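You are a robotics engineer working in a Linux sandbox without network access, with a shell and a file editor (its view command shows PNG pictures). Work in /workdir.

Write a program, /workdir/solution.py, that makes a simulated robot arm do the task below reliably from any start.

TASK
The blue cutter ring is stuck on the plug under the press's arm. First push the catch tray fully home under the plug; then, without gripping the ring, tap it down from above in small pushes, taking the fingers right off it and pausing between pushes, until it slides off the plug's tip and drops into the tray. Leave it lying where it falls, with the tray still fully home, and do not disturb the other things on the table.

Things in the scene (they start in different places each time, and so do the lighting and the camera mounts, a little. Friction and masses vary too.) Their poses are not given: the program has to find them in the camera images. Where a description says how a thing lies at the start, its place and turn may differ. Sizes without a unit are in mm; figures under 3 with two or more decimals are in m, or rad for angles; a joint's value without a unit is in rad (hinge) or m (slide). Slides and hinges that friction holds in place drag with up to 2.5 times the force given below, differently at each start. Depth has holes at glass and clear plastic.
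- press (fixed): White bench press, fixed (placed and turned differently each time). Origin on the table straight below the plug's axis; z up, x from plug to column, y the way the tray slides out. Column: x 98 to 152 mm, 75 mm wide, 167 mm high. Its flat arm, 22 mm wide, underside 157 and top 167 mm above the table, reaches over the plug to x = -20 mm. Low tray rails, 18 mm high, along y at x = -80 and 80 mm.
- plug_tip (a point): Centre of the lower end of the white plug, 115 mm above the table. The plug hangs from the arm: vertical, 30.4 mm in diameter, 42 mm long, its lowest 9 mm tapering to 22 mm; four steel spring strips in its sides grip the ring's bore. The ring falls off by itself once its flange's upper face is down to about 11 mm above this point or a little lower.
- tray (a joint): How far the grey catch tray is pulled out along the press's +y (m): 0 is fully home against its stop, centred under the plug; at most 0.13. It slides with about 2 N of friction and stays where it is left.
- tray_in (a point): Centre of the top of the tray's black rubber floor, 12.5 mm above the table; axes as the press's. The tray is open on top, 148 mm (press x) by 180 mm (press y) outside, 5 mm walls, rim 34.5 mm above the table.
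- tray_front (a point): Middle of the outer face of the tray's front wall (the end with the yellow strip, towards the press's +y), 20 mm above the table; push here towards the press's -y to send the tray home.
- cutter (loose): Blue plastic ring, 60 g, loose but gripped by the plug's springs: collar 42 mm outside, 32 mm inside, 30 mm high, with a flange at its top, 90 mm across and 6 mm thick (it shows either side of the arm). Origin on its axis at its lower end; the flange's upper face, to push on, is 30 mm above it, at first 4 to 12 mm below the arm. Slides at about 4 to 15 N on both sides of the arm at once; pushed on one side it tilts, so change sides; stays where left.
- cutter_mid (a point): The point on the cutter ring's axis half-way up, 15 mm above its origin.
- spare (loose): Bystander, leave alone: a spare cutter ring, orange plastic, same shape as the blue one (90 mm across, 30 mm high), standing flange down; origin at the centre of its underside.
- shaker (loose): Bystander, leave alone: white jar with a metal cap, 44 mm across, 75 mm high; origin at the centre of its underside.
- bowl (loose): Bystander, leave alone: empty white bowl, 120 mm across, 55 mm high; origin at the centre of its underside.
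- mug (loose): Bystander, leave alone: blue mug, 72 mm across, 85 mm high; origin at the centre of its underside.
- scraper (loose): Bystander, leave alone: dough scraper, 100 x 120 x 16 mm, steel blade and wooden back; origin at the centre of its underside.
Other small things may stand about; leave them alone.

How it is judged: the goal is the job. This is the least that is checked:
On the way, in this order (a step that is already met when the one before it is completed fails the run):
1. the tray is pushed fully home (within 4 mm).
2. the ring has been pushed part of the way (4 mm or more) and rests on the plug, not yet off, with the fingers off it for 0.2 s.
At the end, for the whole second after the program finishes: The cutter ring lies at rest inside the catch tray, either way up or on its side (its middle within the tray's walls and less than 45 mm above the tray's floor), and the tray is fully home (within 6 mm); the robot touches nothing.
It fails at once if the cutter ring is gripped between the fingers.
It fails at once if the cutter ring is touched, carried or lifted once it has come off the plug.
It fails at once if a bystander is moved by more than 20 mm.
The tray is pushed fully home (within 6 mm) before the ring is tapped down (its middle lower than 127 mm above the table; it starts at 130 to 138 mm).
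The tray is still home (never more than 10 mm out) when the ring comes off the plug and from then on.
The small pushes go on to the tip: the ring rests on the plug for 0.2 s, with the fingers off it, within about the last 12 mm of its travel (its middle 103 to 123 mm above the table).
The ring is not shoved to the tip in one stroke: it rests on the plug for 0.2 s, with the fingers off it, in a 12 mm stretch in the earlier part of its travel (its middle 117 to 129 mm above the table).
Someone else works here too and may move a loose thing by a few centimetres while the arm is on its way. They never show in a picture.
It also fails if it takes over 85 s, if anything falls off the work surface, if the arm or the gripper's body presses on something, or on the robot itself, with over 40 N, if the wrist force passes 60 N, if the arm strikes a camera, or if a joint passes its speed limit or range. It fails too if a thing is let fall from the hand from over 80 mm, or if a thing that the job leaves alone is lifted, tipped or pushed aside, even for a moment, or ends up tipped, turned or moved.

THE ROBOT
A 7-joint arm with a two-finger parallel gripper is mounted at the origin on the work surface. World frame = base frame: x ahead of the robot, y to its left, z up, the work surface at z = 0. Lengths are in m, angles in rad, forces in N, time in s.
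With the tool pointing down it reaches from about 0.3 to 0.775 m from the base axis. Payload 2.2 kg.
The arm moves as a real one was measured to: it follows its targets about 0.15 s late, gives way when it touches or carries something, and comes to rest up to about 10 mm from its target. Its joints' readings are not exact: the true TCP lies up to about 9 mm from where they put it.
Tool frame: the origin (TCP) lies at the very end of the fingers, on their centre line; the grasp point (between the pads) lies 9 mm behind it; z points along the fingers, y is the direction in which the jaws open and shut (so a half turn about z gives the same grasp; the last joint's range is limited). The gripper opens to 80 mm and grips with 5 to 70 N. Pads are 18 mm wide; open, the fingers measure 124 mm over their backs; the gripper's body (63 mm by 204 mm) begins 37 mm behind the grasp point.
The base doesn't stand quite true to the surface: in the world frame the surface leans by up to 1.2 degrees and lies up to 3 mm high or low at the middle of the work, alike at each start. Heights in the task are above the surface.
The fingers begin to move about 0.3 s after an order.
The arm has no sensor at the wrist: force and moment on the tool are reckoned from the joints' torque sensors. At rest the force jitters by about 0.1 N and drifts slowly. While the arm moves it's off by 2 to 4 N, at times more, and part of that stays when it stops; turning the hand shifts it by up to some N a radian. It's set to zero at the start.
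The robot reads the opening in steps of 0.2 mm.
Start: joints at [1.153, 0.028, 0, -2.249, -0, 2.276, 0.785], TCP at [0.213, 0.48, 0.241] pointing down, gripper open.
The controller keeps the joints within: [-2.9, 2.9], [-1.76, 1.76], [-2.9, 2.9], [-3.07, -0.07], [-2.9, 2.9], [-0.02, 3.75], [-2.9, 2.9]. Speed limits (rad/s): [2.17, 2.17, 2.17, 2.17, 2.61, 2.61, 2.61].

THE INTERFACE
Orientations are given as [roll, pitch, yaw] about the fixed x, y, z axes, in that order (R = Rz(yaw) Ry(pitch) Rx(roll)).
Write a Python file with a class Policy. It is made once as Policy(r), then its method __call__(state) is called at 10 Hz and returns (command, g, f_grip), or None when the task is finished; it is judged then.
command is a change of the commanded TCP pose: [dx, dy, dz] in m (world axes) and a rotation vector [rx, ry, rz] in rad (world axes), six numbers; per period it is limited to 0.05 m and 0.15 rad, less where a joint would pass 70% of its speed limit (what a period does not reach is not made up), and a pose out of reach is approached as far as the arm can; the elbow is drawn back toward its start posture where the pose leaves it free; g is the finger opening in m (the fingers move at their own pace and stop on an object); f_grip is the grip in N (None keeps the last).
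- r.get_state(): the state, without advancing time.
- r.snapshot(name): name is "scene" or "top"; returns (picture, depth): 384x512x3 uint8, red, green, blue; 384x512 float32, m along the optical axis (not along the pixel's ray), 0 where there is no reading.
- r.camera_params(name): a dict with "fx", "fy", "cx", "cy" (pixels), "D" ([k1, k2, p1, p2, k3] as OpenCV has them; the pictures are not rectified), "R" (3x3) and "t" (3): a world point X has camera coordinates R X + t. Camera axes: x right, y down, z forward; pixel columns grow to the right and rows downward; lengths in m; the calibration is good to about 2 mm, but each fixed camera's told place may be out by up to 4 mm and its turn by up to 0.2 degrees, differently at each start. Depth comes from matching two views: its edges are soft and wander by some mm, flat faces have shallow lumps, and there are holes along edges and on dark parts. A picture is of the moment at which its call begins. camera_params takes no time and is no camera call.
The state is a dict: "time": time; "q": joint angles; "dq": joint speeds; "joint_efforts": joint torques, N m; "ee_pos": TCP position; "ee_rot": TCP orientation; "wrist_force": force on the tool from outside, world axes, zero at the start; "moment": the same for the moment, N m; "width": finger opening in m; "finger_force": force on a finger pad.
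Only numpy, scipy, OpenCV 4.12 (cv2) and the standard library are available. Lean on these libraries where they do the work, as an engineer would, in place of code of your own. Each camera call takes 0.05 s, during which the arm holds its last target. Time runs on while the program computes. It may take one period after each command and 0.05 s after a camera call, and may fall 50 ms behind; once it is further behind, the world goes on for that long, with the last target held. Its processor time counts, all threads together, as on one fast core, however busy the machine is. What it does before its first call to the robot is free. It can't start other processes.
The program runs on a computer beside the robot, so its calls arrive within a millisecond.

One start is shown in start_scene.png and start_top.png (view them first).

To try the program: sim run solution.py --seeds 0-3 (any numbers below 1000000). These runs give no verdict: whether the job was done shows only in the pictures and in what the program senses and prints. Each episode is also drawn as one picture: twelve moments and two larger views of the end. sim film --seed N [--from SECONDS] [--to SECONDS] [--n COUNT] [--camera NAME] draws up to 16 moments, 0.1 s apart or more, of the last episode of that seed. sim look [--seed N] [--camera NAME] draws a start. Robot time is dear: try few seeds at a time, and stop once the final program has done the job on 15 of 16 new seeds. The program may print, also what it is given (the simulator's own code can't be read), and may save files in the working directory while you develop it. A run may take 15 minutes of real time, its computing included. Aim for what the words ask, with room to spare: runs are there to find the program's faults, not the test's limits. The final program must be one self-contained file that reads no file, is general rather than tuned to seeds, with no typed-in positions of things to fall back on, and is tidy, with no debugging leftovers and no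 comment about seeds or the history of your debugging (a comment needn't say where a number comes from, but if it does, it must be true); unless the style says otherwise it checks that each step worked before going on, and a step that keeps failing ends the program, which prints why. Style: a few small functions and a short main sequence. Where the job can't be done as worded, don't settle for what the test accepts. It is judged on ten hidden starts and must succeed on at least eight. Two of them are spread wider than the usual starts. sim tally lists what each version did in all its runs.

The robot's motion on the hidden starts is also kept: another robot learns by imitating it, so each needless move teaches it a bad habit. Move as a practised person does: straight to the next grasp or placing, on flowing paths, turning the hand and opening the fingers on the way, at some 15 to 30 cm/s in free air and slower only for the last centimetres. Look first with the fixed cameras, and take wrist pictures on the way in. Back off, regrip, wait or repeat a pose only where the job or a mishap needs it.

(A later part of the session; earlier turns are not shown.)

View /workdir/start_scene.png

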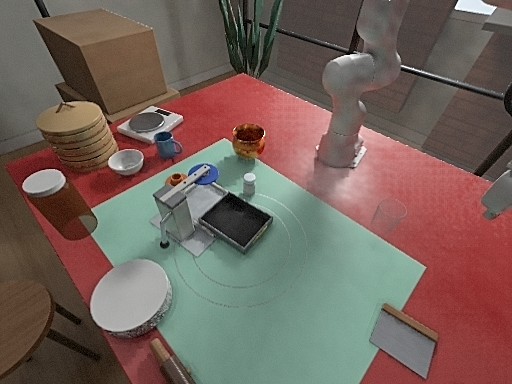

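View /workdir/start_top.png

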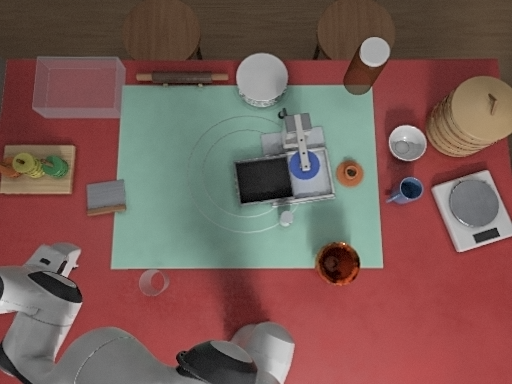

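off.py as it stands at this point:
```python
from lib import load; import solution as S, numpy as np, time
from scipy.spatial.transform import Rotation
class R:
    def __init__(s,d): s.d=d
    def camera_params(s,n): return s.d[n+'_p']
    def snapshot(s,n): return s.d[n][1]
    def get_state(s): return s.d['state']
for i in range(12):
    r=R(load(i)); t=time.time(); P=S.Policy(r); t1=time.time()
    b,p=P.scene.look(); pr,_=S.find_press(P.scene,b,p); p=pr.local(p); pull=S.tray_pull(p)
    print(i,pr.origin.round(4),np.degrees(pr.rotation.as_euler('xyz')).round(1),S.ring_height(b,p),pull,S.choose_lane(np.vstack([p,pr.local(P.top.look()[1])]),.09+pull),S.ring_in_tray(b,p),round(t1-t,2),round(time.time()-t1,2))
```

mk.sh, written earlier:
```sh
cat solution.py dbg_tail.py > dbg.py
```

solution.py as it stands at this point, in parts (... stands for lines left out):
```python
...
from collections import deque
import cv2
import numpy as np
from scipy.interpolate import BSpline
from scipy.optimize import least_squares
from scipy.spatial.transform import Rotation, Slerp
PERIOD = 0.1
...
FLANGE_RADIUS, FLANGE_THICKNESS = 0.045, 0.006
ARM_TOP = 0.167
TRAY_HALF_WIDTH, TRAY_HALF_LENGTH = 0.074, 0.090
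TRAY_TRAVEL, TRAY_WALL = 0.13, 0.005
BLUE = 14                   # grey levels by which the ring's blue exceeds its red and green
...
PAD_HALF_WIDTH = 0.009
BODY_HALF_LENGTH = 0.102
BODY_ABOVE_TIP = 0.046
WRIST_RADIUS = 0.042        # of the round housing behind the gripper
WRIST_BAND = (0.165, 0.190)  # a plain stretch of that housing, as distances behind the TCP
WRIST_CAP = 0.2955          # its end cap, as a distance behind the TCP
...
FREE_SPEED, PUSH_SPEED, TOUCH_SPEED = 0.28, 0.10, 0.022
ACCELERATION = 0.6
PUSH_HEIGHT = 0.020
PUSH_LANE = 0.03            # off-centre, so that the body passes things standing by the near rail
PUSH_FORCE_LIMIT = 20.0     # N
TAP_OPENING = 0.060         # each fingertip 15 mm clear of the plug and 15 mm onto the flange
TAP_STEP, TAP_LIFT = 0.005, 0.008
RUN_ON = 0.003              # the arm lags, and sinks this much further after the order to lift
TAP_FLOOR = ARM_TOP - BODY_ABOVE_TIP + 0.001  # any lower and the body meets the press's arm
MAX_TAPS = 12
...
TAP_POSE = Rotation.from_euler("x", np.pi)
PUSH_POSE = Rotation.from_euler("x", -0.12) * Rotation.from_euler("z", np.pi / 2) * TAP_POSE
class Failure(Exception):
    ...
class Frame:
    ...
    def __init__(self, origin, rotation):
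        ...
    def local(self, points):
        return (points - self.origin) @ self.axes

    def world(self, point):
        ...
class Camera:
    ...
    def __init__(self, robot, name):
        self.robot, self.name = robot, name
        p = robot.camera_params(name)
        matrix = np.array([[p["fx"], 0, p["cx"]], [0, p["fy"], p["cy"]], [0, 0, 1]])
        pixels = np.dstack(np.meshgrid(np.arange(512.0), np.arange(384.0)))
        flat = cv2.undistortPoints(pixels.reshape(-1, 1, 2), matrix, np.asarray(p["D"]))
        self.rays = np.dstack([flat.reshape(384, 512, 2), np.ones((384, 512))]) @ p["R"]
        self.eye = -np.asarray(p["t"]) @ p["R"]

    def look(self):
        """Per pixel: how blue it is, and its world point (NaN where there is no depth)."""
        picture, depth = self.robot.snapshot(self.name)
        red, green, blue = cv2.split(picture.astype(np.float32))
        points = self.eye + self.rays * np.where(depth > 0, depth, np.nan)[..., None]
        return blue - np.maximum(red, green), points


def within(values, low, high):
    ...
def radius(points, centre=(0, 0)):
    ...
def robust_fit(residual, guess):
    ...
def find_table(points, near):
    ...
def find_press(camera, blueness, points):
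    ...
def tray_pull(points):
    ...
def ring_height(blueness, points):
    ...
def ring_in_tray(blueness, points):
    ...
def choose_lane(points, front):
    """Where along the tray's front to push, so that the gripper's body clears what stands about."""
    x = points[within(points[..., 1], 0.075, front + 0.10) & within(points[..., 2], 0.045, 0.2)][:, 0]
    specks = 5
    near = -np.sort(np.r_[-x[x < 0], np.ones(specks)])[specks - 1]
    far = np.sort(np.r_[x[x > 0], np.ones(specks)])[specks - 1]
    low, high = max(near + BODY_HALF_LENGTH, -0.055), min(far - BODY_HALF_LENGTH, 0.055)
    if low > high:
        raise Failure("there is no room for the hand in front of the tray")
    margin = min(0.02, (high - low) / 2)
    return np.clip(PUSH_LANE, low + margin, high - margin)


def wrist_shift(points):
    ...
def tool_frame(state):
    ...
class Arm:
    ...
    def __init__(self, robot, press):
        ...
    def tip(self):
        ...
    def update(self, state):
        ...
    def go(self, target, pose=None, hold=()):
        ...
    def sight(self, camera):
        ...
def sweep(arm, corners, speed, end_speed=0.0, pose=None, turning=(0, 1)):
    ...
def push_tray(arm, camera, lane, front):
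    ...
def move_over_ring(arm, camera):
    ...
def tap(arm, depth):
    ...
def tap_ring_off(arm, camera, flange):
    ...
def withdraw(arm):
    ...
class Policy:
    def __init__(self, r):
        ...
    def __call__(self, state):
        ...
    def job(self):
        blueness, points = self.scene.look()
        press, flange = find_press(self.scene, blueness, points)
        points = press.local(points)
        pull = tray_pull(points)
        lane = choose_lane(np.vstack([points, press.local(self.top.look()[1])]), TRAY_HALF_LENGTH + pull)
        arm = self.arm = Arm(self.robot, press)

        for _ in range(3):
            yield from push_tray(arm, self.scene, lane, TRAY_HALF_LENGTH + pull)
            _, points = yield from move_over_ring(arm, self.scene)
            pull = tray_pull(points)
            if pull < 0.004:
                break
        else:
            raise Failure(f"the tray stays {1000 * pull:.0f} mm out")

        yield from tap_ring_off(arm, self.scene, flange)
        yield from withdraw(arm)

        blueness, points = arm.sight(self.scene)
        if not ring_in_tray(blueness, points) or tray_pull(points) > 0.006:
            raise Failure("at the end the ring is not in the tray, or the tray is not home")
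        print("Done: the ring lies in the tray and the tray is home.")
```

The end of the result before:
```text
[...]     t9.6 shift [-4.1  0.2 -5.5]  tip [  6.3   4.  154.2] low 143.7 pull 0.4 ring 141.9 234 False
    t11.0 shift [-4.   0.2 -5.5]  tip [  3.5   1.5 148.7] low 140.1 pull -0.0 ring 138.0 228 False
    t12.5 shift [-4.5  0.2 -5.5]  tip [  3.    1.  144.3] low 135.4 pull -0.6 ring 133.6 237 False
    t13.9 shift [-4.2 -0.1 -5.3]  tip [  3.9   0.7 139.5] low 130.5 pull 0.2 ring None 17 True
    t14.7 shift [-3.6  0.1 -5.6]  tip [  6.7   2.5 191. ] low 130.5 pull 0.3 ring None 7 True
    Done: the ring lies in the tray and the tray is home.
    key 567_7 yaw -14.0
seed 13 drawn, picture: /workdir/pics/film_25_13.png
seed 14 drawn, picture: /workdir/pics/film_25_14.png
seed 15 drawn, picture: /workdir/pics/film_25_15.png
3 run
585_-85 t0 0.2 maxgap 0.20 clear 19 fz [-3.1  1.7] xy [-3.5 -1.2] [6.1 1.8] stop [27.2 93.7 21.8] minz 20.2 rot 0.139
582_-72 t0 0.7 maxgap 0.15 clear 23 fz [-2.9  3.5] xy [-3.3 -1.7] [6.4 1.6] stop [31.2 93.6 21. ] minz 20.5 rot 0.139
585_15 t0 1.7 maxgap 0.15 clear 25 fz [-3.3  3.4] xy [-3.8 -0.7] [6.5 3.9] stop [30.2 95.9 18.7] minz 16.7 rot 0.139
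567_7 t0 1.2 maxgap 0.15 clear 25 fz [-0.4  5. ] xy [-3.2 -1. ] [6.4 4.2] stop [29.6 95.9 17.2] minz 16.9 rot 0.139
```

```bash
cd /workdir; python3 - <<'E'
s=open('solution.py').read()
def rep(a,b):
    global s
    assert s.count(a)==1,a
    s=s.replace(a,b)
rep("""        return (points - self.origin) @ self.axes
""","""        return (points - self.origin.astype(points.dtype)) @ self.axes.astype(points.dtype)
""")
rep("""        pixels = np.dstack(np.meshgrid(np.arange(512.0), np.arange(384.0)))
""","""        pixels = np.dstack(np.indices((384, 512), np.float32)[::-1])
""")
rep("""        self.rays = np.dstack([flat.reshape(384, 512, 2), np.ones((384, 512))]) @ p["R"]
        self.eye = -np.asarray(p["t"]) @ p["R"]
""","""        axes = np.float32(p["R"])
        self.rays = flat.reshape(384, 512, 2) @ axes[:2] + axes[2]
        self.eye = -np.float32(p["t"]) @ axes
""")
rep("cv2.split(picture.astype(np.float32))","cv2.split(picture.astype(np.int16))")
rep("""        lane = choose_lane(np.vstack([points, press.local(self.top.look()[1])]), TRAY_HALF_LENGTH + pull)
""","""        above = press.local(self.top.look()[1][::2, ::2])
        lane = choose_lane(np.vstack([points[::2, ::2], above]), TRAY_HALF_LENGTH + pull)
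""")
rep("specks = 5","specks = 3  # stray depth readings to overlook")
rep("""    x = points[within(points[..., 1], 0.075, front + 0.10) & within(points[..., 2], 0.045, 0.2)][:, 0]
""","""    tall = within(points[..., 1], 0.075, front + 0.10) & within(points[..., 2], 0.045, 0.2)
    x = points[tall][:, 0]
""")
open('solution.py','w').write(s)
E
python3 off.py; cat solution.py; awk 'length>105' solution.py
```

```text
0 [ 0.5262 -0.0731  0.0042] [ -1.   -0.2 -15. ] 0.15021886 0.09084168 0.03 False 0.05 0.11
1 [ 0.4423  0.039  -0.0033] [-1.1  0.1 16.1] 0.15113038 0.092353135 0.03 False 0.03 0.04
2 [ 0.5308 -0.0599 -0.001 ] [ -0.9  -0.4 -12.4] 0.14597112 0.075401664 0.03 False 0.03 0.03
3 [ 0.44   -0.0656  0.001 ] [-1.3 -0.2  4.6] 0.1483325 0.10468465 0.03 False 0.03 0.04
4 [ 0.5925 -0.0452  0.0007] [ -1.   -0.3 -13.3] 0.1518887 0.111313805 0.03 False 0.04 0.04
5 [0.5806 0.0059 0.0006] [-1.2 -0.2 -5.4] 0.14837803 0.06289415 0.03 False 0.03 0.04
6 [ 0.5431 -0.0675  0.0012] [-1.2 -0.3 -2.3] 0.14998579 0.10013425 0.03 False 0.04 0.05
7 [0.4441 0.1023 0.0005] [-1.1 -0.3 -8.2] 0.14419347 0.10759291 0.03 False 0.04 0.14
8 [ 0.4943 -0.06    0.0006] [-1.4 -0.  12.2] 0.14829817 0.06699285 0.03 False 0.04 0.05
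9 [ 0.5848 -0.0851  0.0012] [-1.  -0.  11.8] 0.15217 0.060480773 0.03 False 0.03 0.16
10 [ 0.5396 -0.1832  0.0036] [ -1.   -0.5 -10.2] 0.15025258 0.084617734 0.03 False 0.03 0.04
11 [ 0.4952 -0.1324  0.0036] [ -1.1  -0.3 -14.3] 0.14457902 0.11435132 0.03 False 0.04 0.18
"""Push the catch tray home, then tap the cutter ring off the press's plug.

The scene camera finds the press and also the robot's own wrist, so the errors of the camera's
mount and of the joint readings cancel. Motions are planned in the press frame: origin on the
table under the plug, x to the column, y the way the tray slides out, z up. Units: m, s, rad.
"""
from collections import deque

import cv2
import numpy as np
from scipy.interpolate import BSpline
from scipy.optimize import least_squares
from scipy.spatial.transform import Rotation, Slerp

PERIOD = 0.1

# Press, tray and ring
FLANGE_RADIUS, FLANGE_THICKNESS = 0.045, 0.006
ARM_TOP = 0.167
TRAY_HALF_WIDTH, TRAY_HALF_LENGTH = 0.074, 0.090
TRAY_TRAVEL, TRAY_WALL = 0.13, 0.005
BLUE = 14                   # grey levels by which the ring's blue exceeds its red and green

# Robot
PAD_HALF_WIDTH = 0.009
BODY_HALF_LENGTH = 0.102
BODY_ABOVE_TIP = 0.046
WRIST_RADIUS = 0.042        # of the round housing behind the gripper
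WRIST_BAND = (0.165, 0.190)  # a plain stretch of that housing, as distances behind the TCP
WRIST_CAP = 0.2955          # its end cap, as a distance behind the TCP

# Motion
FREE_SPEED, PUSH_SPEED, TOUCH_SPEED = 0.28, 0.10, 0.022
ACCELERATION = 0.6
PUSH_HEIGHT = 0.020
PUSH_LANE = 0.03            # off-centre, so that the body passes things standing by the near rail
PUSH_FORCE_LIMIT = 20.0     # N
TAP_OPENING = 0.060         # each fingertip 15 mm clear of the plug and 15 mm onto the flange
TAP_STEP, TAP_LIFT = 0.005, 0.008
RUN_ON = 0.003              # the arm lags, and sinks this much further after the order to lift
TAP_FLOOR = ARM_TOP - BODY_ABOVE_TIP + 0.001  # any lower and the body meets the press's arm
MAX_TAPS = 12

# Tool orientations in the press frame: jaws across the press's arm for tapping; for pushing,
# jaws along the tray's front and the wrist leaning away from the ring.
TAP_POSE = Rotation.from_euler("x", np.pi)
PUSH_POSE = Rotation.from_euler("x", -0.12) * Rotation.from_euler("z", np.pi / 2) * TAP_POSE


class Failure(Exception):
    """A step could not be done; the message says why."""


# ---------------------------------------------------------------- seeing

class Frame:
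    """A pose in the world."""

    def __init__(self, origin, rotation):
        self.origin, self.rotation, self.axes = origin, rotation, rotation.as_matrix()

    def local(self, points):
        return (points - self.origin.astype(points.dtype)) @ self.axes.astype(points.dtype)

    def world(self, point):
        return self.origin + self.axes @ point


class Camera:
    """A fixed colour and depth camera."""

    def __init__(self, robot, name):
        self.robot, self.name = robot, name
        p = robot.camera_params(name)
        matrix = np.array([[p["fx"], 0, p["cx"]], [0, p["fy"], p["cy"]], [0, 0, 1]])
        pixels = np.dstack(np.indices((384, 512), np.float32)[::-1])
        flat = cv2.undistortPoints(pixels.reshape(-1, 1, 2), matrix, np.asarray(p["D"]))
        axes = np.float32(p["R"])
        self.rays = flat.reshape(384, 512, 2) @ axes[:2] + axes[2]
        self.eye = -np.float32(p["t"]) @ axes

    def look(self):
        """Per pixel: how blue it is, and its world point (NaN where there is no depth)."""
        picture, depth = self.robot.snapshot(self.name)
        red, green, blue = cv2.split(picture.astype(np.int16))
        points = self.eye + self.rays * np.where(depth > 0, depth, np.nan)[..., None]
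        return blue - np.maximum(red, green), points


def within(values, low, high):
    return (values > low) & (values < high)


def radius(points, centre=(0, 0)):
    return np.hypot(points[..., 0] - centre[0], points[..., 1] - centre[1])


def robust_fit(residual, guess):
    return least_squares(residual, guess, loss="cauchy", f_scale=0.0015).x


def find_table(points, near):
    """A frame on the table under `near`, with z along the table's normal."""
    sample = points[::4, ::4]
    sample = sample[(radius(sample, near) < 0.35) & within(sample[..., 2], -0.03, 0.03)]
    design = np.c_[sample[:, :2] - near[:2], np.ones(len(sample))]
    slope_x, slope_y, height = robust_fit(lambda k: design @ k - sample[:, 2], np.zeros(3))
    return Frame(np.r_[near[:2], height], Rotation.from_rotvec([slope_y, -slope_x, 0]))


def find_press(camera, blueness, points):
    """The press frame and the flange's height, from the raised blue flange and the column's top."""
    raised = (blueness > BLUE) & within(points[..., 2], 0.12, 0.18)
    if raised.sum() < 40:
        raise Failure("no blue ring is to be seen on the plug")
    _, labels = cv2.connectedComponents(cv2.dilate(raised.astype(np.uint8), np.ones((11, 11))))
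    flange = raised & (labels == np.bincount(labels[raised]).argmax())
    table = find_table(points, np.median(points[flange], axis=0))
    points = table.local(points)

    # Colour edges are sharper than depth edges: cast the blue pixels onto the flange's plane.
    blue = cv2.dilate(flange.astype(np.uint8), np.ones((7, 7))) > 0
    blue &= blueness > 0.4 * np.median(blueness[flange])
    eye, rays = table.local(camera.eye), camera.rays[blue] @ table.axes
    height = np.median(points[flange][:, 2])
    disc = eye + rays * (height - FLANGE_THICKNESS / 2 - eye[2]) / rays[:, 2:]
    outline = cv2.convexHull(disc[:, :2].astype(np.float32))[:, 0].astype(float)
    circle = robust_fit(lambda c: radius(outline, c) - c[2], [0, 0, FLANGE_RADIUS])

    column = points[within(radius(points, circle), 0.055, 0.145)
                    & within(points[..., 2], ARM_TOP - 0.008, ARM_TOP + 0.008)]
    if abs(circle[2] - FLANGE_RADIUS) > 0.008 or len(column) < 40:
        raise Failure("the blue thing found is not a ring under the press's arm")
    dx, dy = column[:, :2].mean(axis=0) - circle[:2]
    turn = Rotation.from_euler("z", np.arctan2(dy, dx))
    return Frame(table.world(np.r_[circle[:2], 0]), table.rotation * turn), height


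def tray_pull(points):
    """How far the tray is out, from its front wall (points in the press frame)."""
    wall = points[within(points[..., 0], -0.055, 0.055) & within(points[..., 2], 0.02, 0.045)
                  & within(points[..., 1], 0.07, TRAY_HALF_LENGTH + TRAY_TRAVEL + 0.015)][:, 1]
    if len(wall) < 15:
        raise Failure("the tray's front wall is not to be seen")
    return np.median(wall) + TRAY_WALL / 2 - TRAY_HALF_LENGTH


def ring_height(blueness, points):
    """The height of the flange on the plug, or None if it is not seen there."""
    flange = points[(blueness > BLUE) & (radius(points) < FLANGE_RADIUS)
                    & within(points[..., 2], 0.11, ARM_TOP)]
    return np.median(flange[:, 2]) if len(flange) >= 50 else None


def ring_in_tray(blueness, points):
    """Whether the ring lies within the walls of the tray at home."""
    x, y, z = points[blueness > BLUE].T
    return np.sum((abs(x) < TRAY_HALF_WIDTH) & (abs(y) < TRAY_HALF_LENGTH)
                  & within(z, 0.018, 0.07)) >= 100


def choose_lane(points, front):
    """Where along the tray's front to push, so that the gripper's body clears what stands about."""
    tall = within(points[..., 1], 0.075, front + 0.10) & within(points[..., 2], 0.045, 0.2)
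    x = points[tall][:, 0]
    specks = 3  # stray depth readings to overlook
    near = -np.sort(np.r_[-x[x < 0], np.ones(specks)])[specks - 1]
    far = np.sort(np.r_[x[x > 0], np.ones(specks)])[specks - 1]
    low, high = max(near + BODY_HALF_LENGTH, -0.055), min(far - BODY_HALF_LENGTH, 0.055)
    if low > high:
        raise Failure("there is no room for the hand in front of the tray")
    margin = min(0.02, (high - low) / 2)
    return np.clip(PUSH_LANE, low + margin, high - margin)


def wrist_shift(points):
    """Where the wrist housing is seen against where it should be (tool frame), or None."""
    points = points[(radius(points) < WRIST_RADIUS + 0.02) & within(-points[..., 2], 0.14, 0.32)]
    behind, shift = -points[:, 2], np.zeros(3)
    for _ in range(2):
        cap = behind[(radius(points, shift) < 0.02) & (behind > WRIST_CAP - 0.02)]
        band = points[within(behind + shift[2], *WRIST_BAND)]
        if len(cap) < 60 or len(band) < 80:
            return None
        shift[:2] = robust_fit(lambda c: radius(band, c) - WRIST_RADIUS, shift[:2])
        shift[2] = WRIST_CAP - cap.mean()
    return shift if np.linalg.norm(shift) < 0.022 else None


# ---------------------------------------------------------------- moving

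def tool_frame(state):
    return Frame(np.asarray(state["ee_pos"]), Rotation.from_euler("xyz", state["ee_rot"]))


class Arm:
    """Turns targets for the true fingertips, in the press frame, into commands."""

    def __init__(self, robot, press):
        self.robot, self.press = robot, press
        self.state = robot.get_state()
        self.opening = self.state["width"]
        self.sent = tool_frame(self.state)
        self.target = press.local(self.sent.origin)
        self.pose = press.rotation.inv() * self.sent.rotation
        self.shift = np.zeros(3)   # the true fingertips less the joints' account of them
        self.eased = np.zeros(3)   # as much of the shift as the commands allow for so far
        self.trim = np.zeros(3)    # offsets the arm's resting error
        self.recent = deque([self.target] * 3, maxlen=3)
        self.velocity = np.zeros(3)

    @property
    def tip(self):
        return self.press.local(self.state["ee_pos"]) + self.shift

    def update(self, state):
        moved = (state["ee_pos"] - self.state["ee_pos"]) @ self.press.axes
        self.velocity = moved / max(state["time"] - self.state["time"], PERIOD)
        self.state = state

    def go(self, target, pose=None, hold=()):
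        """One period's command. On the axes in `hold` the tracking error is trimmed away."""
        for axis in hold:
            error = self.recent[0][axis] + self.shift[axis] - self.eased[axis] - self.tip[axis]
            self.trim[axis] = np.clip(self.trim[axis] + 0.15 * error, -0.03, 0.03)
        self.eased += np.clip(self.shift - self.eased, -0.003, 0.003)
        self.target = np.array(target, float)
        self.pose = self.pose if pose is None else pose
        self.recent.append(self.target)
        old, self.sent = self.sent, Frame(self.press.world(self.target - self.eased + self.trim),
                                          self.press.rotation * self.pose)
        turn = (self.sent.rotation * old.rotation.inv()).as_rotvec()
        return np.r_[self.sent.origin - old.origin, turn], self.opening, 20.0

    def sight(self, camera):
        """Take a picture and correct the fingertips' position by the wrist in it."""
        tool = tool_frame(self.robot.get_state())
        blueness, points = camera.look()
        shift = wrist_shift(tool.local(points))
        if shift is not None:
            self.shift = tool.axes @ shift @ self.press.axes
        return blueness, self.press.local(points)


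def sweep(arm, corners, speed, end_speed=0.0, pose=None, turning=(0, 1)):
    """(target, pose) for each period of a smooth path that rounds off the given corners.

    The hand turns to `pose` over the share of the time given by `turning`.
    """
    control = np.vstack([arm.target, corners])
    degree = min(2, len(corners))
    knots = np.r_[[0] * degree, np.linspace(0, 1, len(control) - degree + 1), [1] * degree]
    path = BSpline(knots, control, degree)(np.linspace(0, 1, 300))
    steps = np.linalg.norm(np.diff(path, axis=0), axis=1)
    along = np.cumsum(steps) - steps / 2
    squared = np.minimum(2 * ACCELERATION * along,
                         end_speed ** 2 + ACCELERATION * (steps.sum() - along))
    times = np.r_[0, np.cumsum(steps / np.minimum(np.sqrt(squared), speed))]
    turn = Slerp([0, 1], Rotation.concatenate([arm.pose, arm.pose if pose is None else pose]))
    angle = (turn(1) * turn(0).inv()).magnitude()
    count = int(max(1, round(times[-1] / PERIOD), np.ceil(1.5 * angle / 0.14 / np.ptp(turning))))
    for share in np.arange(1, count + 1) / count:
        u = np.interp(share, turning, (0, 1))
        yield [np.interp(share * times[-1], times, axis) for axis in path.T], turn(u * u * (3 - 2 * u))


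def push_tray(arm, camera, lane, front):
    """Come down in front of the tray with the fingers shut and push it against its stop."""
    arm.opening = 0.0
    contact, home = front + PAD_HALF_WIDTH, TRAY_HALF_LENGTH + PAD_HALF_WIDTH
    corners = [(lane, contact + 0.035, 0.22), (lane, contact + 0.03, PUSH_HEIGHT),
               (lane, contact, PUSH_HEIGHT)]
    sighted = False
    for target, pose in sweep(arm, corners, FREE_SPEED, PUSH_SPEED, pose=PUSH_POSE, turning=(0, 0.75)):
        yield arm.go(target, pose)
        if not sighted and arm.tip[2] < 0.12:
            arm.sight(camera)
            sighted = True
    while arm.tip[1] > home - 0.02:
        stalled = arm.target[1] < min(home, arm.tip[1] - 0.02) and arm.velocity[1] > -0.005
        if stalled or arm.state["wrist_force"] @ arm.press.axes[:, 1] > PUSH_FORCE_LIMIT:
            return
        speed = np.interp(arm.target[1], [home - 0.005, home + 0.02], [0.03, PUSH_SPEED])
        yield arm.go(arm.target - [0, speed * PERIOD, 0], hold=(0, 2))


def move_over_ring(arm, camera):
    """Rise from the tray to just above the plug, jaws across the press's arm; returns the view."""
    arm.opening = TAP_OPENING
    arm.target = arm.tip
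    arm.trim[:] = 0
    x, y, z = arm.target
    corners = [(x, y + 0.035, z + 0.02), (x, y + 0.05, 0.21), (0, 0, 0.225), (0, 0, ARM_TOP + 0.02)]
    for target, pose in sweep(arm, corners, FREE_SPEED, 0.05, pose=TAP_POSE, turning=(0.15, 1)):
        yield arm.go(target, pose)
    view = arm.sight(camera)
    for _ in range(30):
        if radius(arm.tip) < 0.008:
            return view
        yield arm.go(arm.target, hold=(0, 1))
    raise Failure("the hand does not line up with the plug")


def tap(arm, depth):
    """Push down to the height `depth`, lift the fingers clear and pause; returns the lowest height."""
    while arm.tip[2] > depth + RUN_ON and arm.tip[2] - arm.target[2] < 0.035:
        speed = np.interp(arm.target[2] - depth, [0.01, 0.03], [TOUCH_SPEED, 0.06])
        yield arm.go((0, 0, arm.target[2] - speed * PERIOD), hold=(0, 1))
    lowest, clear = arm.tip[2], 0
    for period in range(25):
        lowest = min(lowest, arm.tip[2])
        clear += arm.tip[2] > lowest + TAP_LIFT / 2
        if clear == 4:
            return lowest
        slack = 0.004 + 0.002 * max(0, period - clear - 5)  # more, if the arm is slow to rise
        yield arm.go((0, 0, max(lowest, depth) + TAP_LIFT + slack))
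    raise Failure("the fingers do not lift off the ring")


def tap_ring_off(arm, camera, flange):
    """Tap the ring down step by step, looking after each tap, until it lies in the tray."""
    for _ in range(MAX_TAPS):
        lowest = yield from tap(arm, max(flange - TAP_STEP, TAP_FLOOR))
        view = arm.sight(camera)
        if ring_in_tray(*view):
            return
        seen = ring_height(*view)
        if seen is not None and seen > lowest + 0.01:
            raise Failure("the fingers went past the ring without moving it")
        flange = lowest
    raise Failure(f"the ring is not in the tray after {MAX_TAPS} taps")


def withdraw(arm):
    """Lift the fingers above the press's arm."""
    for target, pose in sweep(arm, [(0, 0, ARM_TOP + 0.03)], FREE_SPEED):
        yield arm.go(target, pose)


# ---------------------------------------------------------------- the job

class Policy:
    def __init__(self, r):
        self.robot, self.arm = r, None
        self.scene, self.top = Camera(r, "scene"), Camera(r, "top")
        self.steps = self.job()

    def __call__(self, state):
        if self.arm:
            self.arm.update(state)
        try:
            return next(self.steps, None)
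        except Failure as reason:
            print("Stopped:", reason)
            return None

    def job(self):
        blueness, points = self.scene.look()
        press, flange = find_press(self.scene, blueness, points)
        points = press.local(points)
        pull = tray_pull(points)
        above = press.local(self.top.look()[1][::2, ::2])
        lane = choose_lane(np.vstack([points[::2, ::2], above]), TRAY_HALF_LENGTH + pull)
        arm = self.arm = Arm(self.robot, press)

        for _ in range(3):
            yield from push_tray(arm, self.scene, lane, TRAY_HALF_LENGTH + pull)
            _, points = yield from move_over_ring(arm, self.scene)
            pull = tray_pull(points)
            if pull < 0.004:
                break
        else:
            raise Failure(f"the tray stays {1000 * pull:.0f} mm out")

        yield from tap_ring_off(arm, self.scene, flange)
        yield from withdraw(arm)

        blueness, points = arm.sight(self.scene)
        if not ring_in_tray(blueness, points) or tray_pull(points) > 0.006:
            raise Failure("at the end the ring is not in the tray, or the tray is not home")
        print("Done: the ring lies in the tray and the tray is home.")
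```

```bash
cd /workdir; python3 - <<'E'
s=open('solution.py').read()
def rep(a,b):
    global s
    assert s.count(a)==1,a
    s=s.replace(a,b)
rep('''until it lies in the tray."""
    for _ in range(MAX_TAPS):''','''until it lies in the tray.

    Returns the heights at which its flange was seen to rest on the way.
    """
    rests = []
    for _ in range(MAX_TAPS):''')
rep("""            return
        seen = ring_height(*view)
        if seen is not None and seen > lowest + 0.01:
            raise Failure("the fingers went past the ring without moving it")
""","""            return rests
        seen = ring_height(*view)
        if seen is not None:
            if seen > lowest + 0.01:
                raise Failure("the fingers went past the ring without moving it")
            rests.append(round(1000 * seen))
""")
rep("Returns the heights at","Returns the heights (mm) at")
rep("        yield from tap_ring_off(","        rests = yield from tap_ring_off(")
rep('print("Done: the ring lies in the tray and the tray is home.")','print(f"Done: the ring lies in the tray, which is home. Its flange rested at {rests} mm.")')
rep("    count = int(max(1, round(times[-1] / PERIOD), np.ceil(1.5 * angle / 0.14 / np.ptp(turning))))\n",
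"    periods_to_turn = 1.5 * angle / MAX_TURN / np.ptp(turning)  # easing peaks at 1.5 times the mean\n    count = int(max(1, round(times[-1] / PERIOD), np.ceil(periods_to_turn)))\n")
rep("ACCELERATION = 0.6\n","ACCELERATION = 0.6\nMAX_TURN = 0.14             # per period\n")
rep("RUN_ON = 0.003 ","TAP_LEAD_LIMIT = 0.035      # how far the target may sink below stalled fingers; this caps the force\nRUN_ON = 0.003 ")
rep("arm.target[2] < 0.035:","arm.target[2] < TAP_LEAD_LIMIT:")
rep("MAX_TAPS = 12","PAUSE_PERIODS = 4\nMAX_TAPS = 12")
rep("clear == 4","clear == PAUSE_PERIODS")
rep("    arm.target = arm.tip\n","    arm.target = arm.tip  # takes the load off the tray\n")
rep("maxlen=3)\n","maxlen=3)  # the arm is this many periods late\n")
rep("WRIST_BAND = (0.165, 0.190)  # a","WRIST_BAND = 0.165, 0.190   # a")
open('solution.py','w').write(s)
E
sim run solution.py --seeds 100-107
```

```text
seed 100: ran (17.19 s, 0.19 s of it while the program computed)
  peaks (forces smoothed over 0.04 s; joint_speed as a share of its limit): {'wrist_N': 15.37, 'joint_speed': 0.39}
  printed:
    Done: the ring lies in the tray, which is home. Its flange rested at [146, 141, 136, 130] mm.
seed 101: ran (17.67 s, 0.17 s of it while the program computed)
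  peaks (forces smoothed over 0.04 s; joint_speed as a share of its limit): {'wrist_N': 20.45, 'joint_speed': 0.38}
  printed:
    Done: the ring lies in the tray, which is home. Its flange rested at [143, 142, 137, 133] mm.
seed 102: ran (17.39 s, 0.19 s of it while the program computed)
  peaks (forces smoothed over 0.04 s; joint_speed as a share of its limit): {'wrist_N': 16.67, 'joint_speed': 0.4}
  printed:
    Done: the ring lies in the tray, which is home. Its flange rested at [145, 142, 138, 134] mm.
seed 103: ran (15.21 s, 0.16 s of it while the program computed)
  peaks (forces smoothed over 0.04 s; joint_speed as a share of its limit): {'wrist_N': 14.56, 'joint_speed': 0.38}
  printed:
    Done: the ring lies in the tray, which is home. Its flange rested at [142, 137, 132] mm.
seed 104: ran (17.05 s, 0.05 s of it while the program computed)
  peaks (forces smoothed over 0.04 s; joint_speed as a share of its limit): {'wrist_N': 14.87, 'joint_speed': 0.39}
  printed:
    Done: the ring lies in the tray, which is home. Its flange rested at [146, 141, 137, 131] mm.
seed 105: ran (16.87 s, 0.07 s of it while the program computed)
  peaks (forces smoothed over 0.04 s; joint_speed as a share of its limit): {'wrist_N': 15.64, 'joint_speed': 0.38}
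  printed:
    Done: the ring lies in the tray, which is home. Its flange rested at [145, 139, 135, 130] mm.
seed 106: ran (17.66 s, 0.36 s of it while the program computed)
  peaks (forces smoothed over 0.04 s; joint_speed as a share of its limit): {'wrist_N': 18.14, 'joint_speed': 0.38}
  printed:
    Done: the ring lies in the tray, which is home. Its flange rested at [139, 137, 133, 129] mm.
seed 107: ran (16.5 s)
  peaks (forces smoothed over 0.04 s; joint_speed as a share of its limit): {'wrist_N': 23.02, 'joint_speed': 0.39}
  printed:
    Done: the ring lies in the tray, which is home. Its flange rested at [146, 142, 136, 132] mm.
seed 100 drawn, picture: /workdir/pics/film_35_100.png
seed 101 drawn, picture: /workdir/pics/film_35_101.png
seed 102 drawn, picture: /workdir/pics/film_35_102.png
seed 103 drawn, picture: /workdir/pics/film_35_103.png
seed 104 drawn, picture: /workdir/pics/film_35_104.png
seed 105 drawn, picture: /workdir/pics/film_35_105.png
seed 106 drawn, picture: /workdir/pics/film_35_106.png
seed 107 drawn, picture: /workdir/pics/film_35_107.png
8 run
```

```bash
cd /workdir; sim run solution.py --seeds 108-115 | grep -v drawn; python3 - <<'E'
import cv2,glob,numpy as np
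t=[]
for s in range(100,116):
    im=cv2.imread(sorted(glob.glob(f'pics/film_*_{s}.png'))[-1]); c=im[760:1060,660:1060].copy()
    cv2.putText(c,str(s),(5,20),0,.6,(0,255,255),2); t.append(cv2.resize(c,None,fx=1.25,fy=1.25))
cv2.imwrite('z.png',np.vstack([np.hstack(t[k:k+4]) for k in range(0,16,4)]))
E
sim film --seed 107 --from 3 --to 12 --n 16; sim tally
```

View /workdir/z.png

```text
seed 108: ran (15.57 s, 0.22 s of it while the program computed)
  peaks (forces smoothed over 0.04 s; joint_speed as a share of its limit): {'wrist_N': 14.58, 'joint_speed': 0.38}
  printed:
    Done: the ring lies in the tray, which is home. Its flange rested at [143, 139, 134] mm.
seed 109: ran (15.62 s, 0.27 s of it while the program computed)
  peaks (forces smoothed over 0.04 s; joint_speed as a share of its limit): {'wrist_N': 15.8, 'joint_speed': 0.39}
  printed:
    Done: the ring lies in the tray, which is home. Its flange rested at [140, 135, 130] mm.
seed 110: ran (13.72 s, 0.23 s of it while the program computed)
  peaks (forces smoothed over 0.04 s; joint_speed as a share of its limit): {'wrist_N': 15.88, 'joint_speed': 0.38}
  printed:
    Done: the ring lies in the tray, which is home. Its flange rested at [137, 133] mm.
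seed 111: ran (17.19 s, 0.29 s of it while the program computed)
  peaks (forces smoothed over 0.04 s; joint_speed as a share of its limit): {'wrist_N': 22.19, 'joint_speed': 0.4}
  printed:
    Done: the ring lies in the tray, which is home. Its flange rested at [146, 142, 138, 132] mm.
seed 112: ran (16.1 s)
  peaks (forces smoothed over 0.04 s; joint_speed as a share of its limit): {'wrist_N': 16.19, 'joint_speed': 0.42}
  printed:
    Done: the ring lies in the tray, which is home. Its flange rested at [146, 140, 134, 130] mm.
seed 113: ran (15.25 s)
  peaks (forces smoothed over 0.04 s; joint_speed as a share of its limit): {'wrist_N': 18.98, 'joint_speed': 0.39}
  printed:
    Done: the ring lies in the tray, which is home. Its flange rested at [142, 138, 132] mm.
seed 114: ran (15.75 s)
  peaks (forces smoothed over 0.04 s; joint_speed as a share of its limit): {'wrist_N': 20.14, 'joint_speed': 0.38}
  printed:
    Done: the ring lies in the tray, which is home. Its flange rested at [142, 138, 132] mm.
seed 115: ran (16.7 s)
  peaks (forces smoothed over 0.04 s; joint_speed as a share of its limit): {'wrist_N': 23.14, 'joint_speed': 0.39}
  printed:
    Done: the ring lies in the tray, which is home. Its flange rested at [145, 141, 135, 131] mm.
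8 run
picture: /workdir/pics/part_0_107.png
version 1, grab.py: 12 runs, on seeds 0-11; peak wrist force 0 N, highest fall 0 mm, largest shift of a thing to be left alone 0 mm
version 2, exp1.py: 1 runs, on seeds 0; peak wrist force 16 N, highest fall 52 mm, largest shift of a thing to be left alone 0 mm
version 3, dbg.py: 2 runs, on seeds 4-5; peak wrist force 15 N, highest fall 66 mm, largest shift of a thing to be left alone 0 mm
version 4, dbg.py: 6 runs, on seeds 1,3,7,10-12; peak wrist force 18 N, highest fall 60 mm, largest shift of a thing to be left alone 0 mm
version 5, dbg2.py: 1 runs, on seeds 9; peak wrist force 16 N, highest fall 50 mm, largest shift of a thing to be left alone 0 mm
version 6, dbg.py: 3 runs, on seeds 13-15; peak wrist force 21 N, highest fall 66 mm, largest shift of a thing to be left alone 0 mm
version 7, prof.py: 2 runs, on seeds 13-14; peak wrist force 0 N, highest fall 0 mm, largest shift of a thing to be left alone 0 mm
version 8, solution.py as it stands: 16 runs, on seeds 100-115; peak wrist force 23 N, highest fall 67 mm, largest shift of a thing to be left alone 0 mm
```

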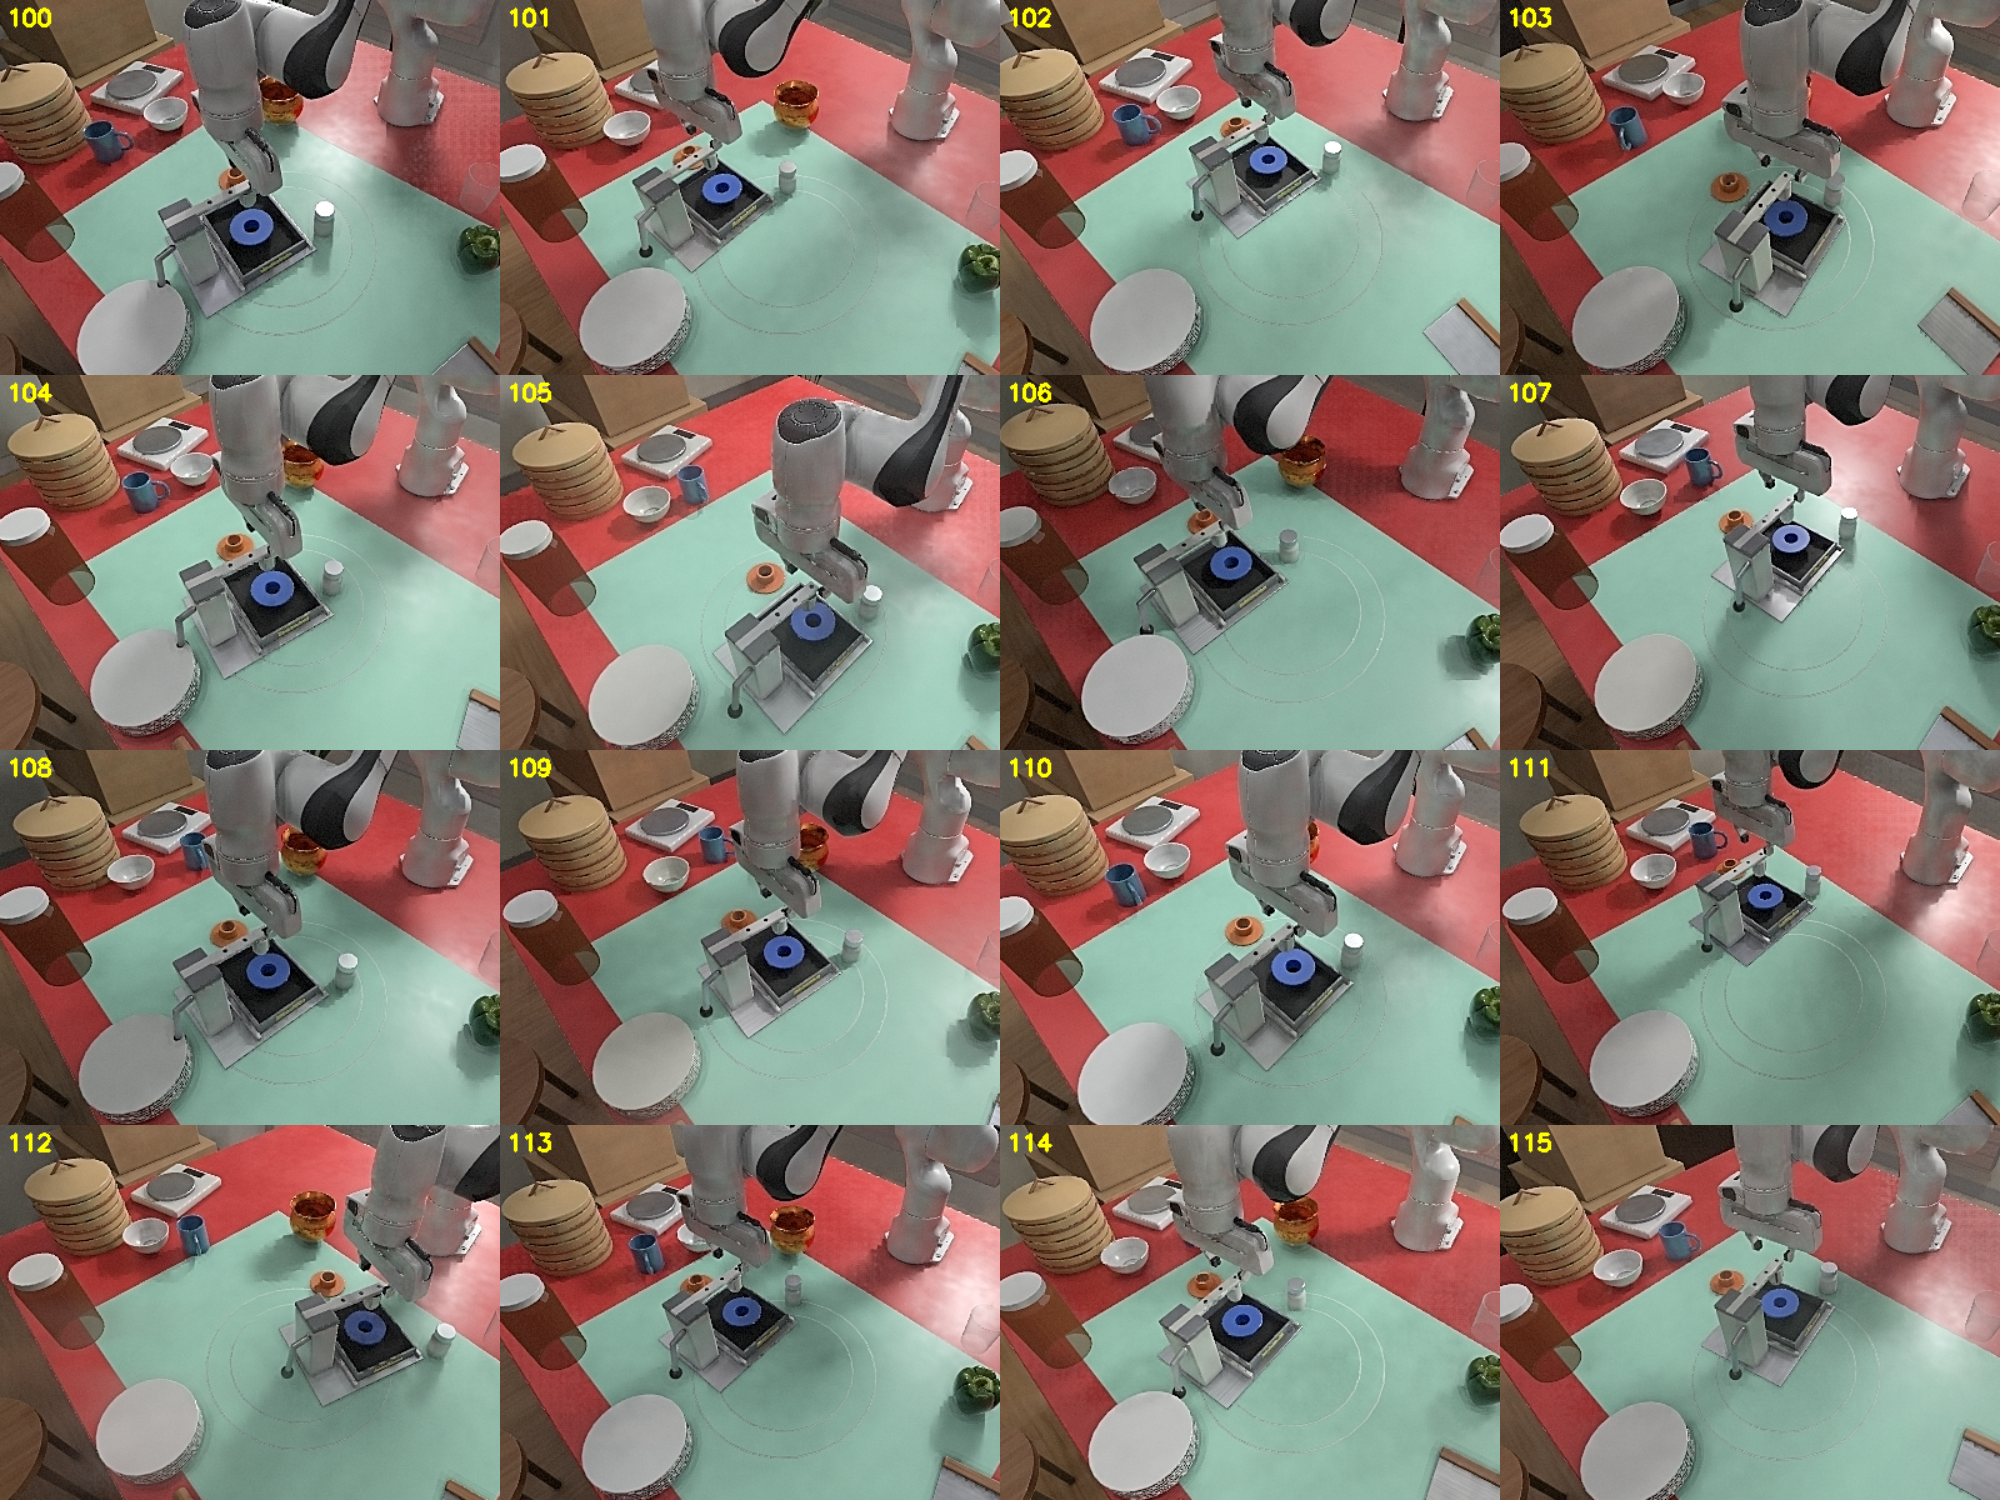

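View /workdir/pics/part_0_107.png

```bash
cd /workdir; rm -rf dbg.py dbg2.py dbg_tail.py prof.py exp1.py grab.py per.py lib.py off.py an.py cnt.py lg.py v.py v2.py v3.py v4.py v5.py mk.sh m_top.png m_scene.png z.png z2.png data __pycache__; ls; grep -n "open(\|seed\|pickle" solution.py; sim tally | tail -1
```

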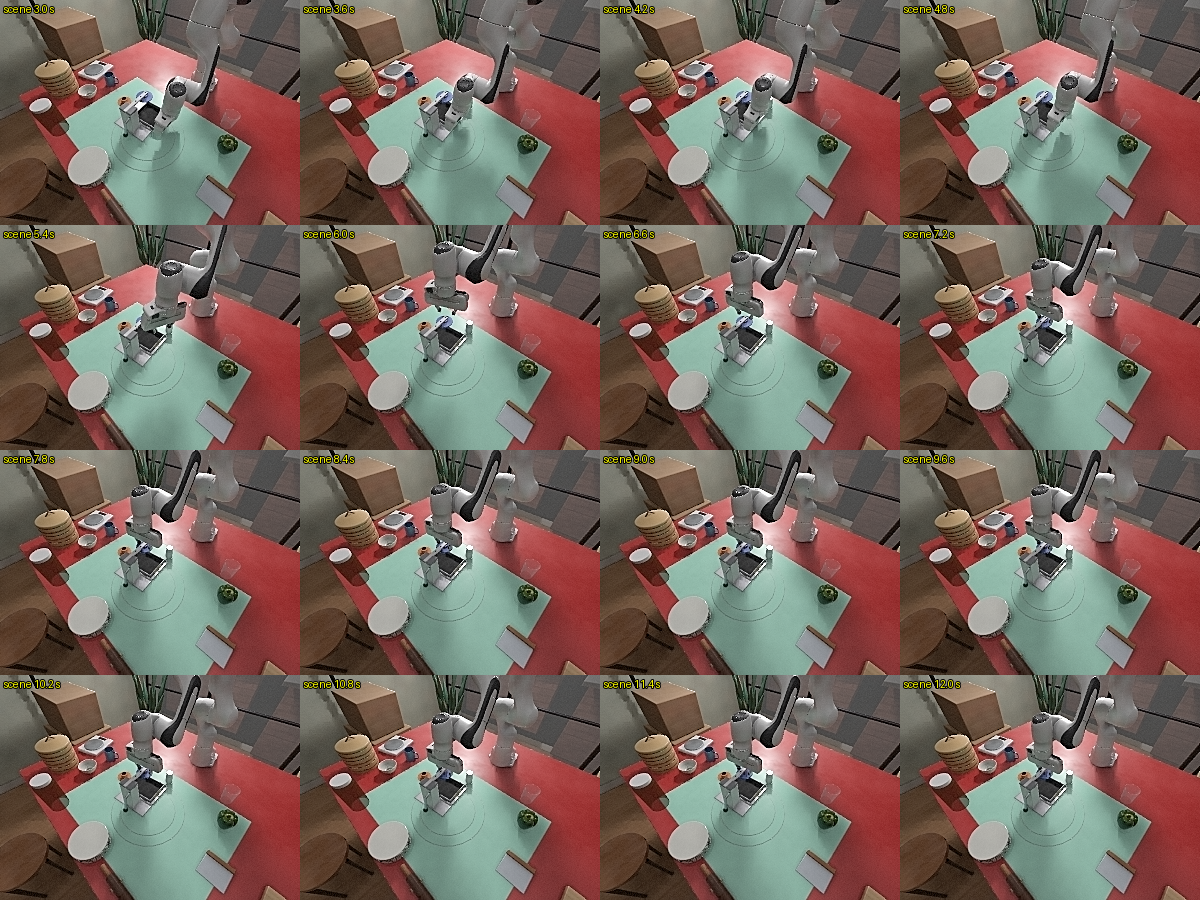

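```text
pics
solution.py
start_scene.png
start_top.png
version 8, solution.py as it stands: 16 runs, on seeds 100-115; peak wrist force 23 N, highest fall 67 mm, largest shift of a thing to be left alone 0 mm
```

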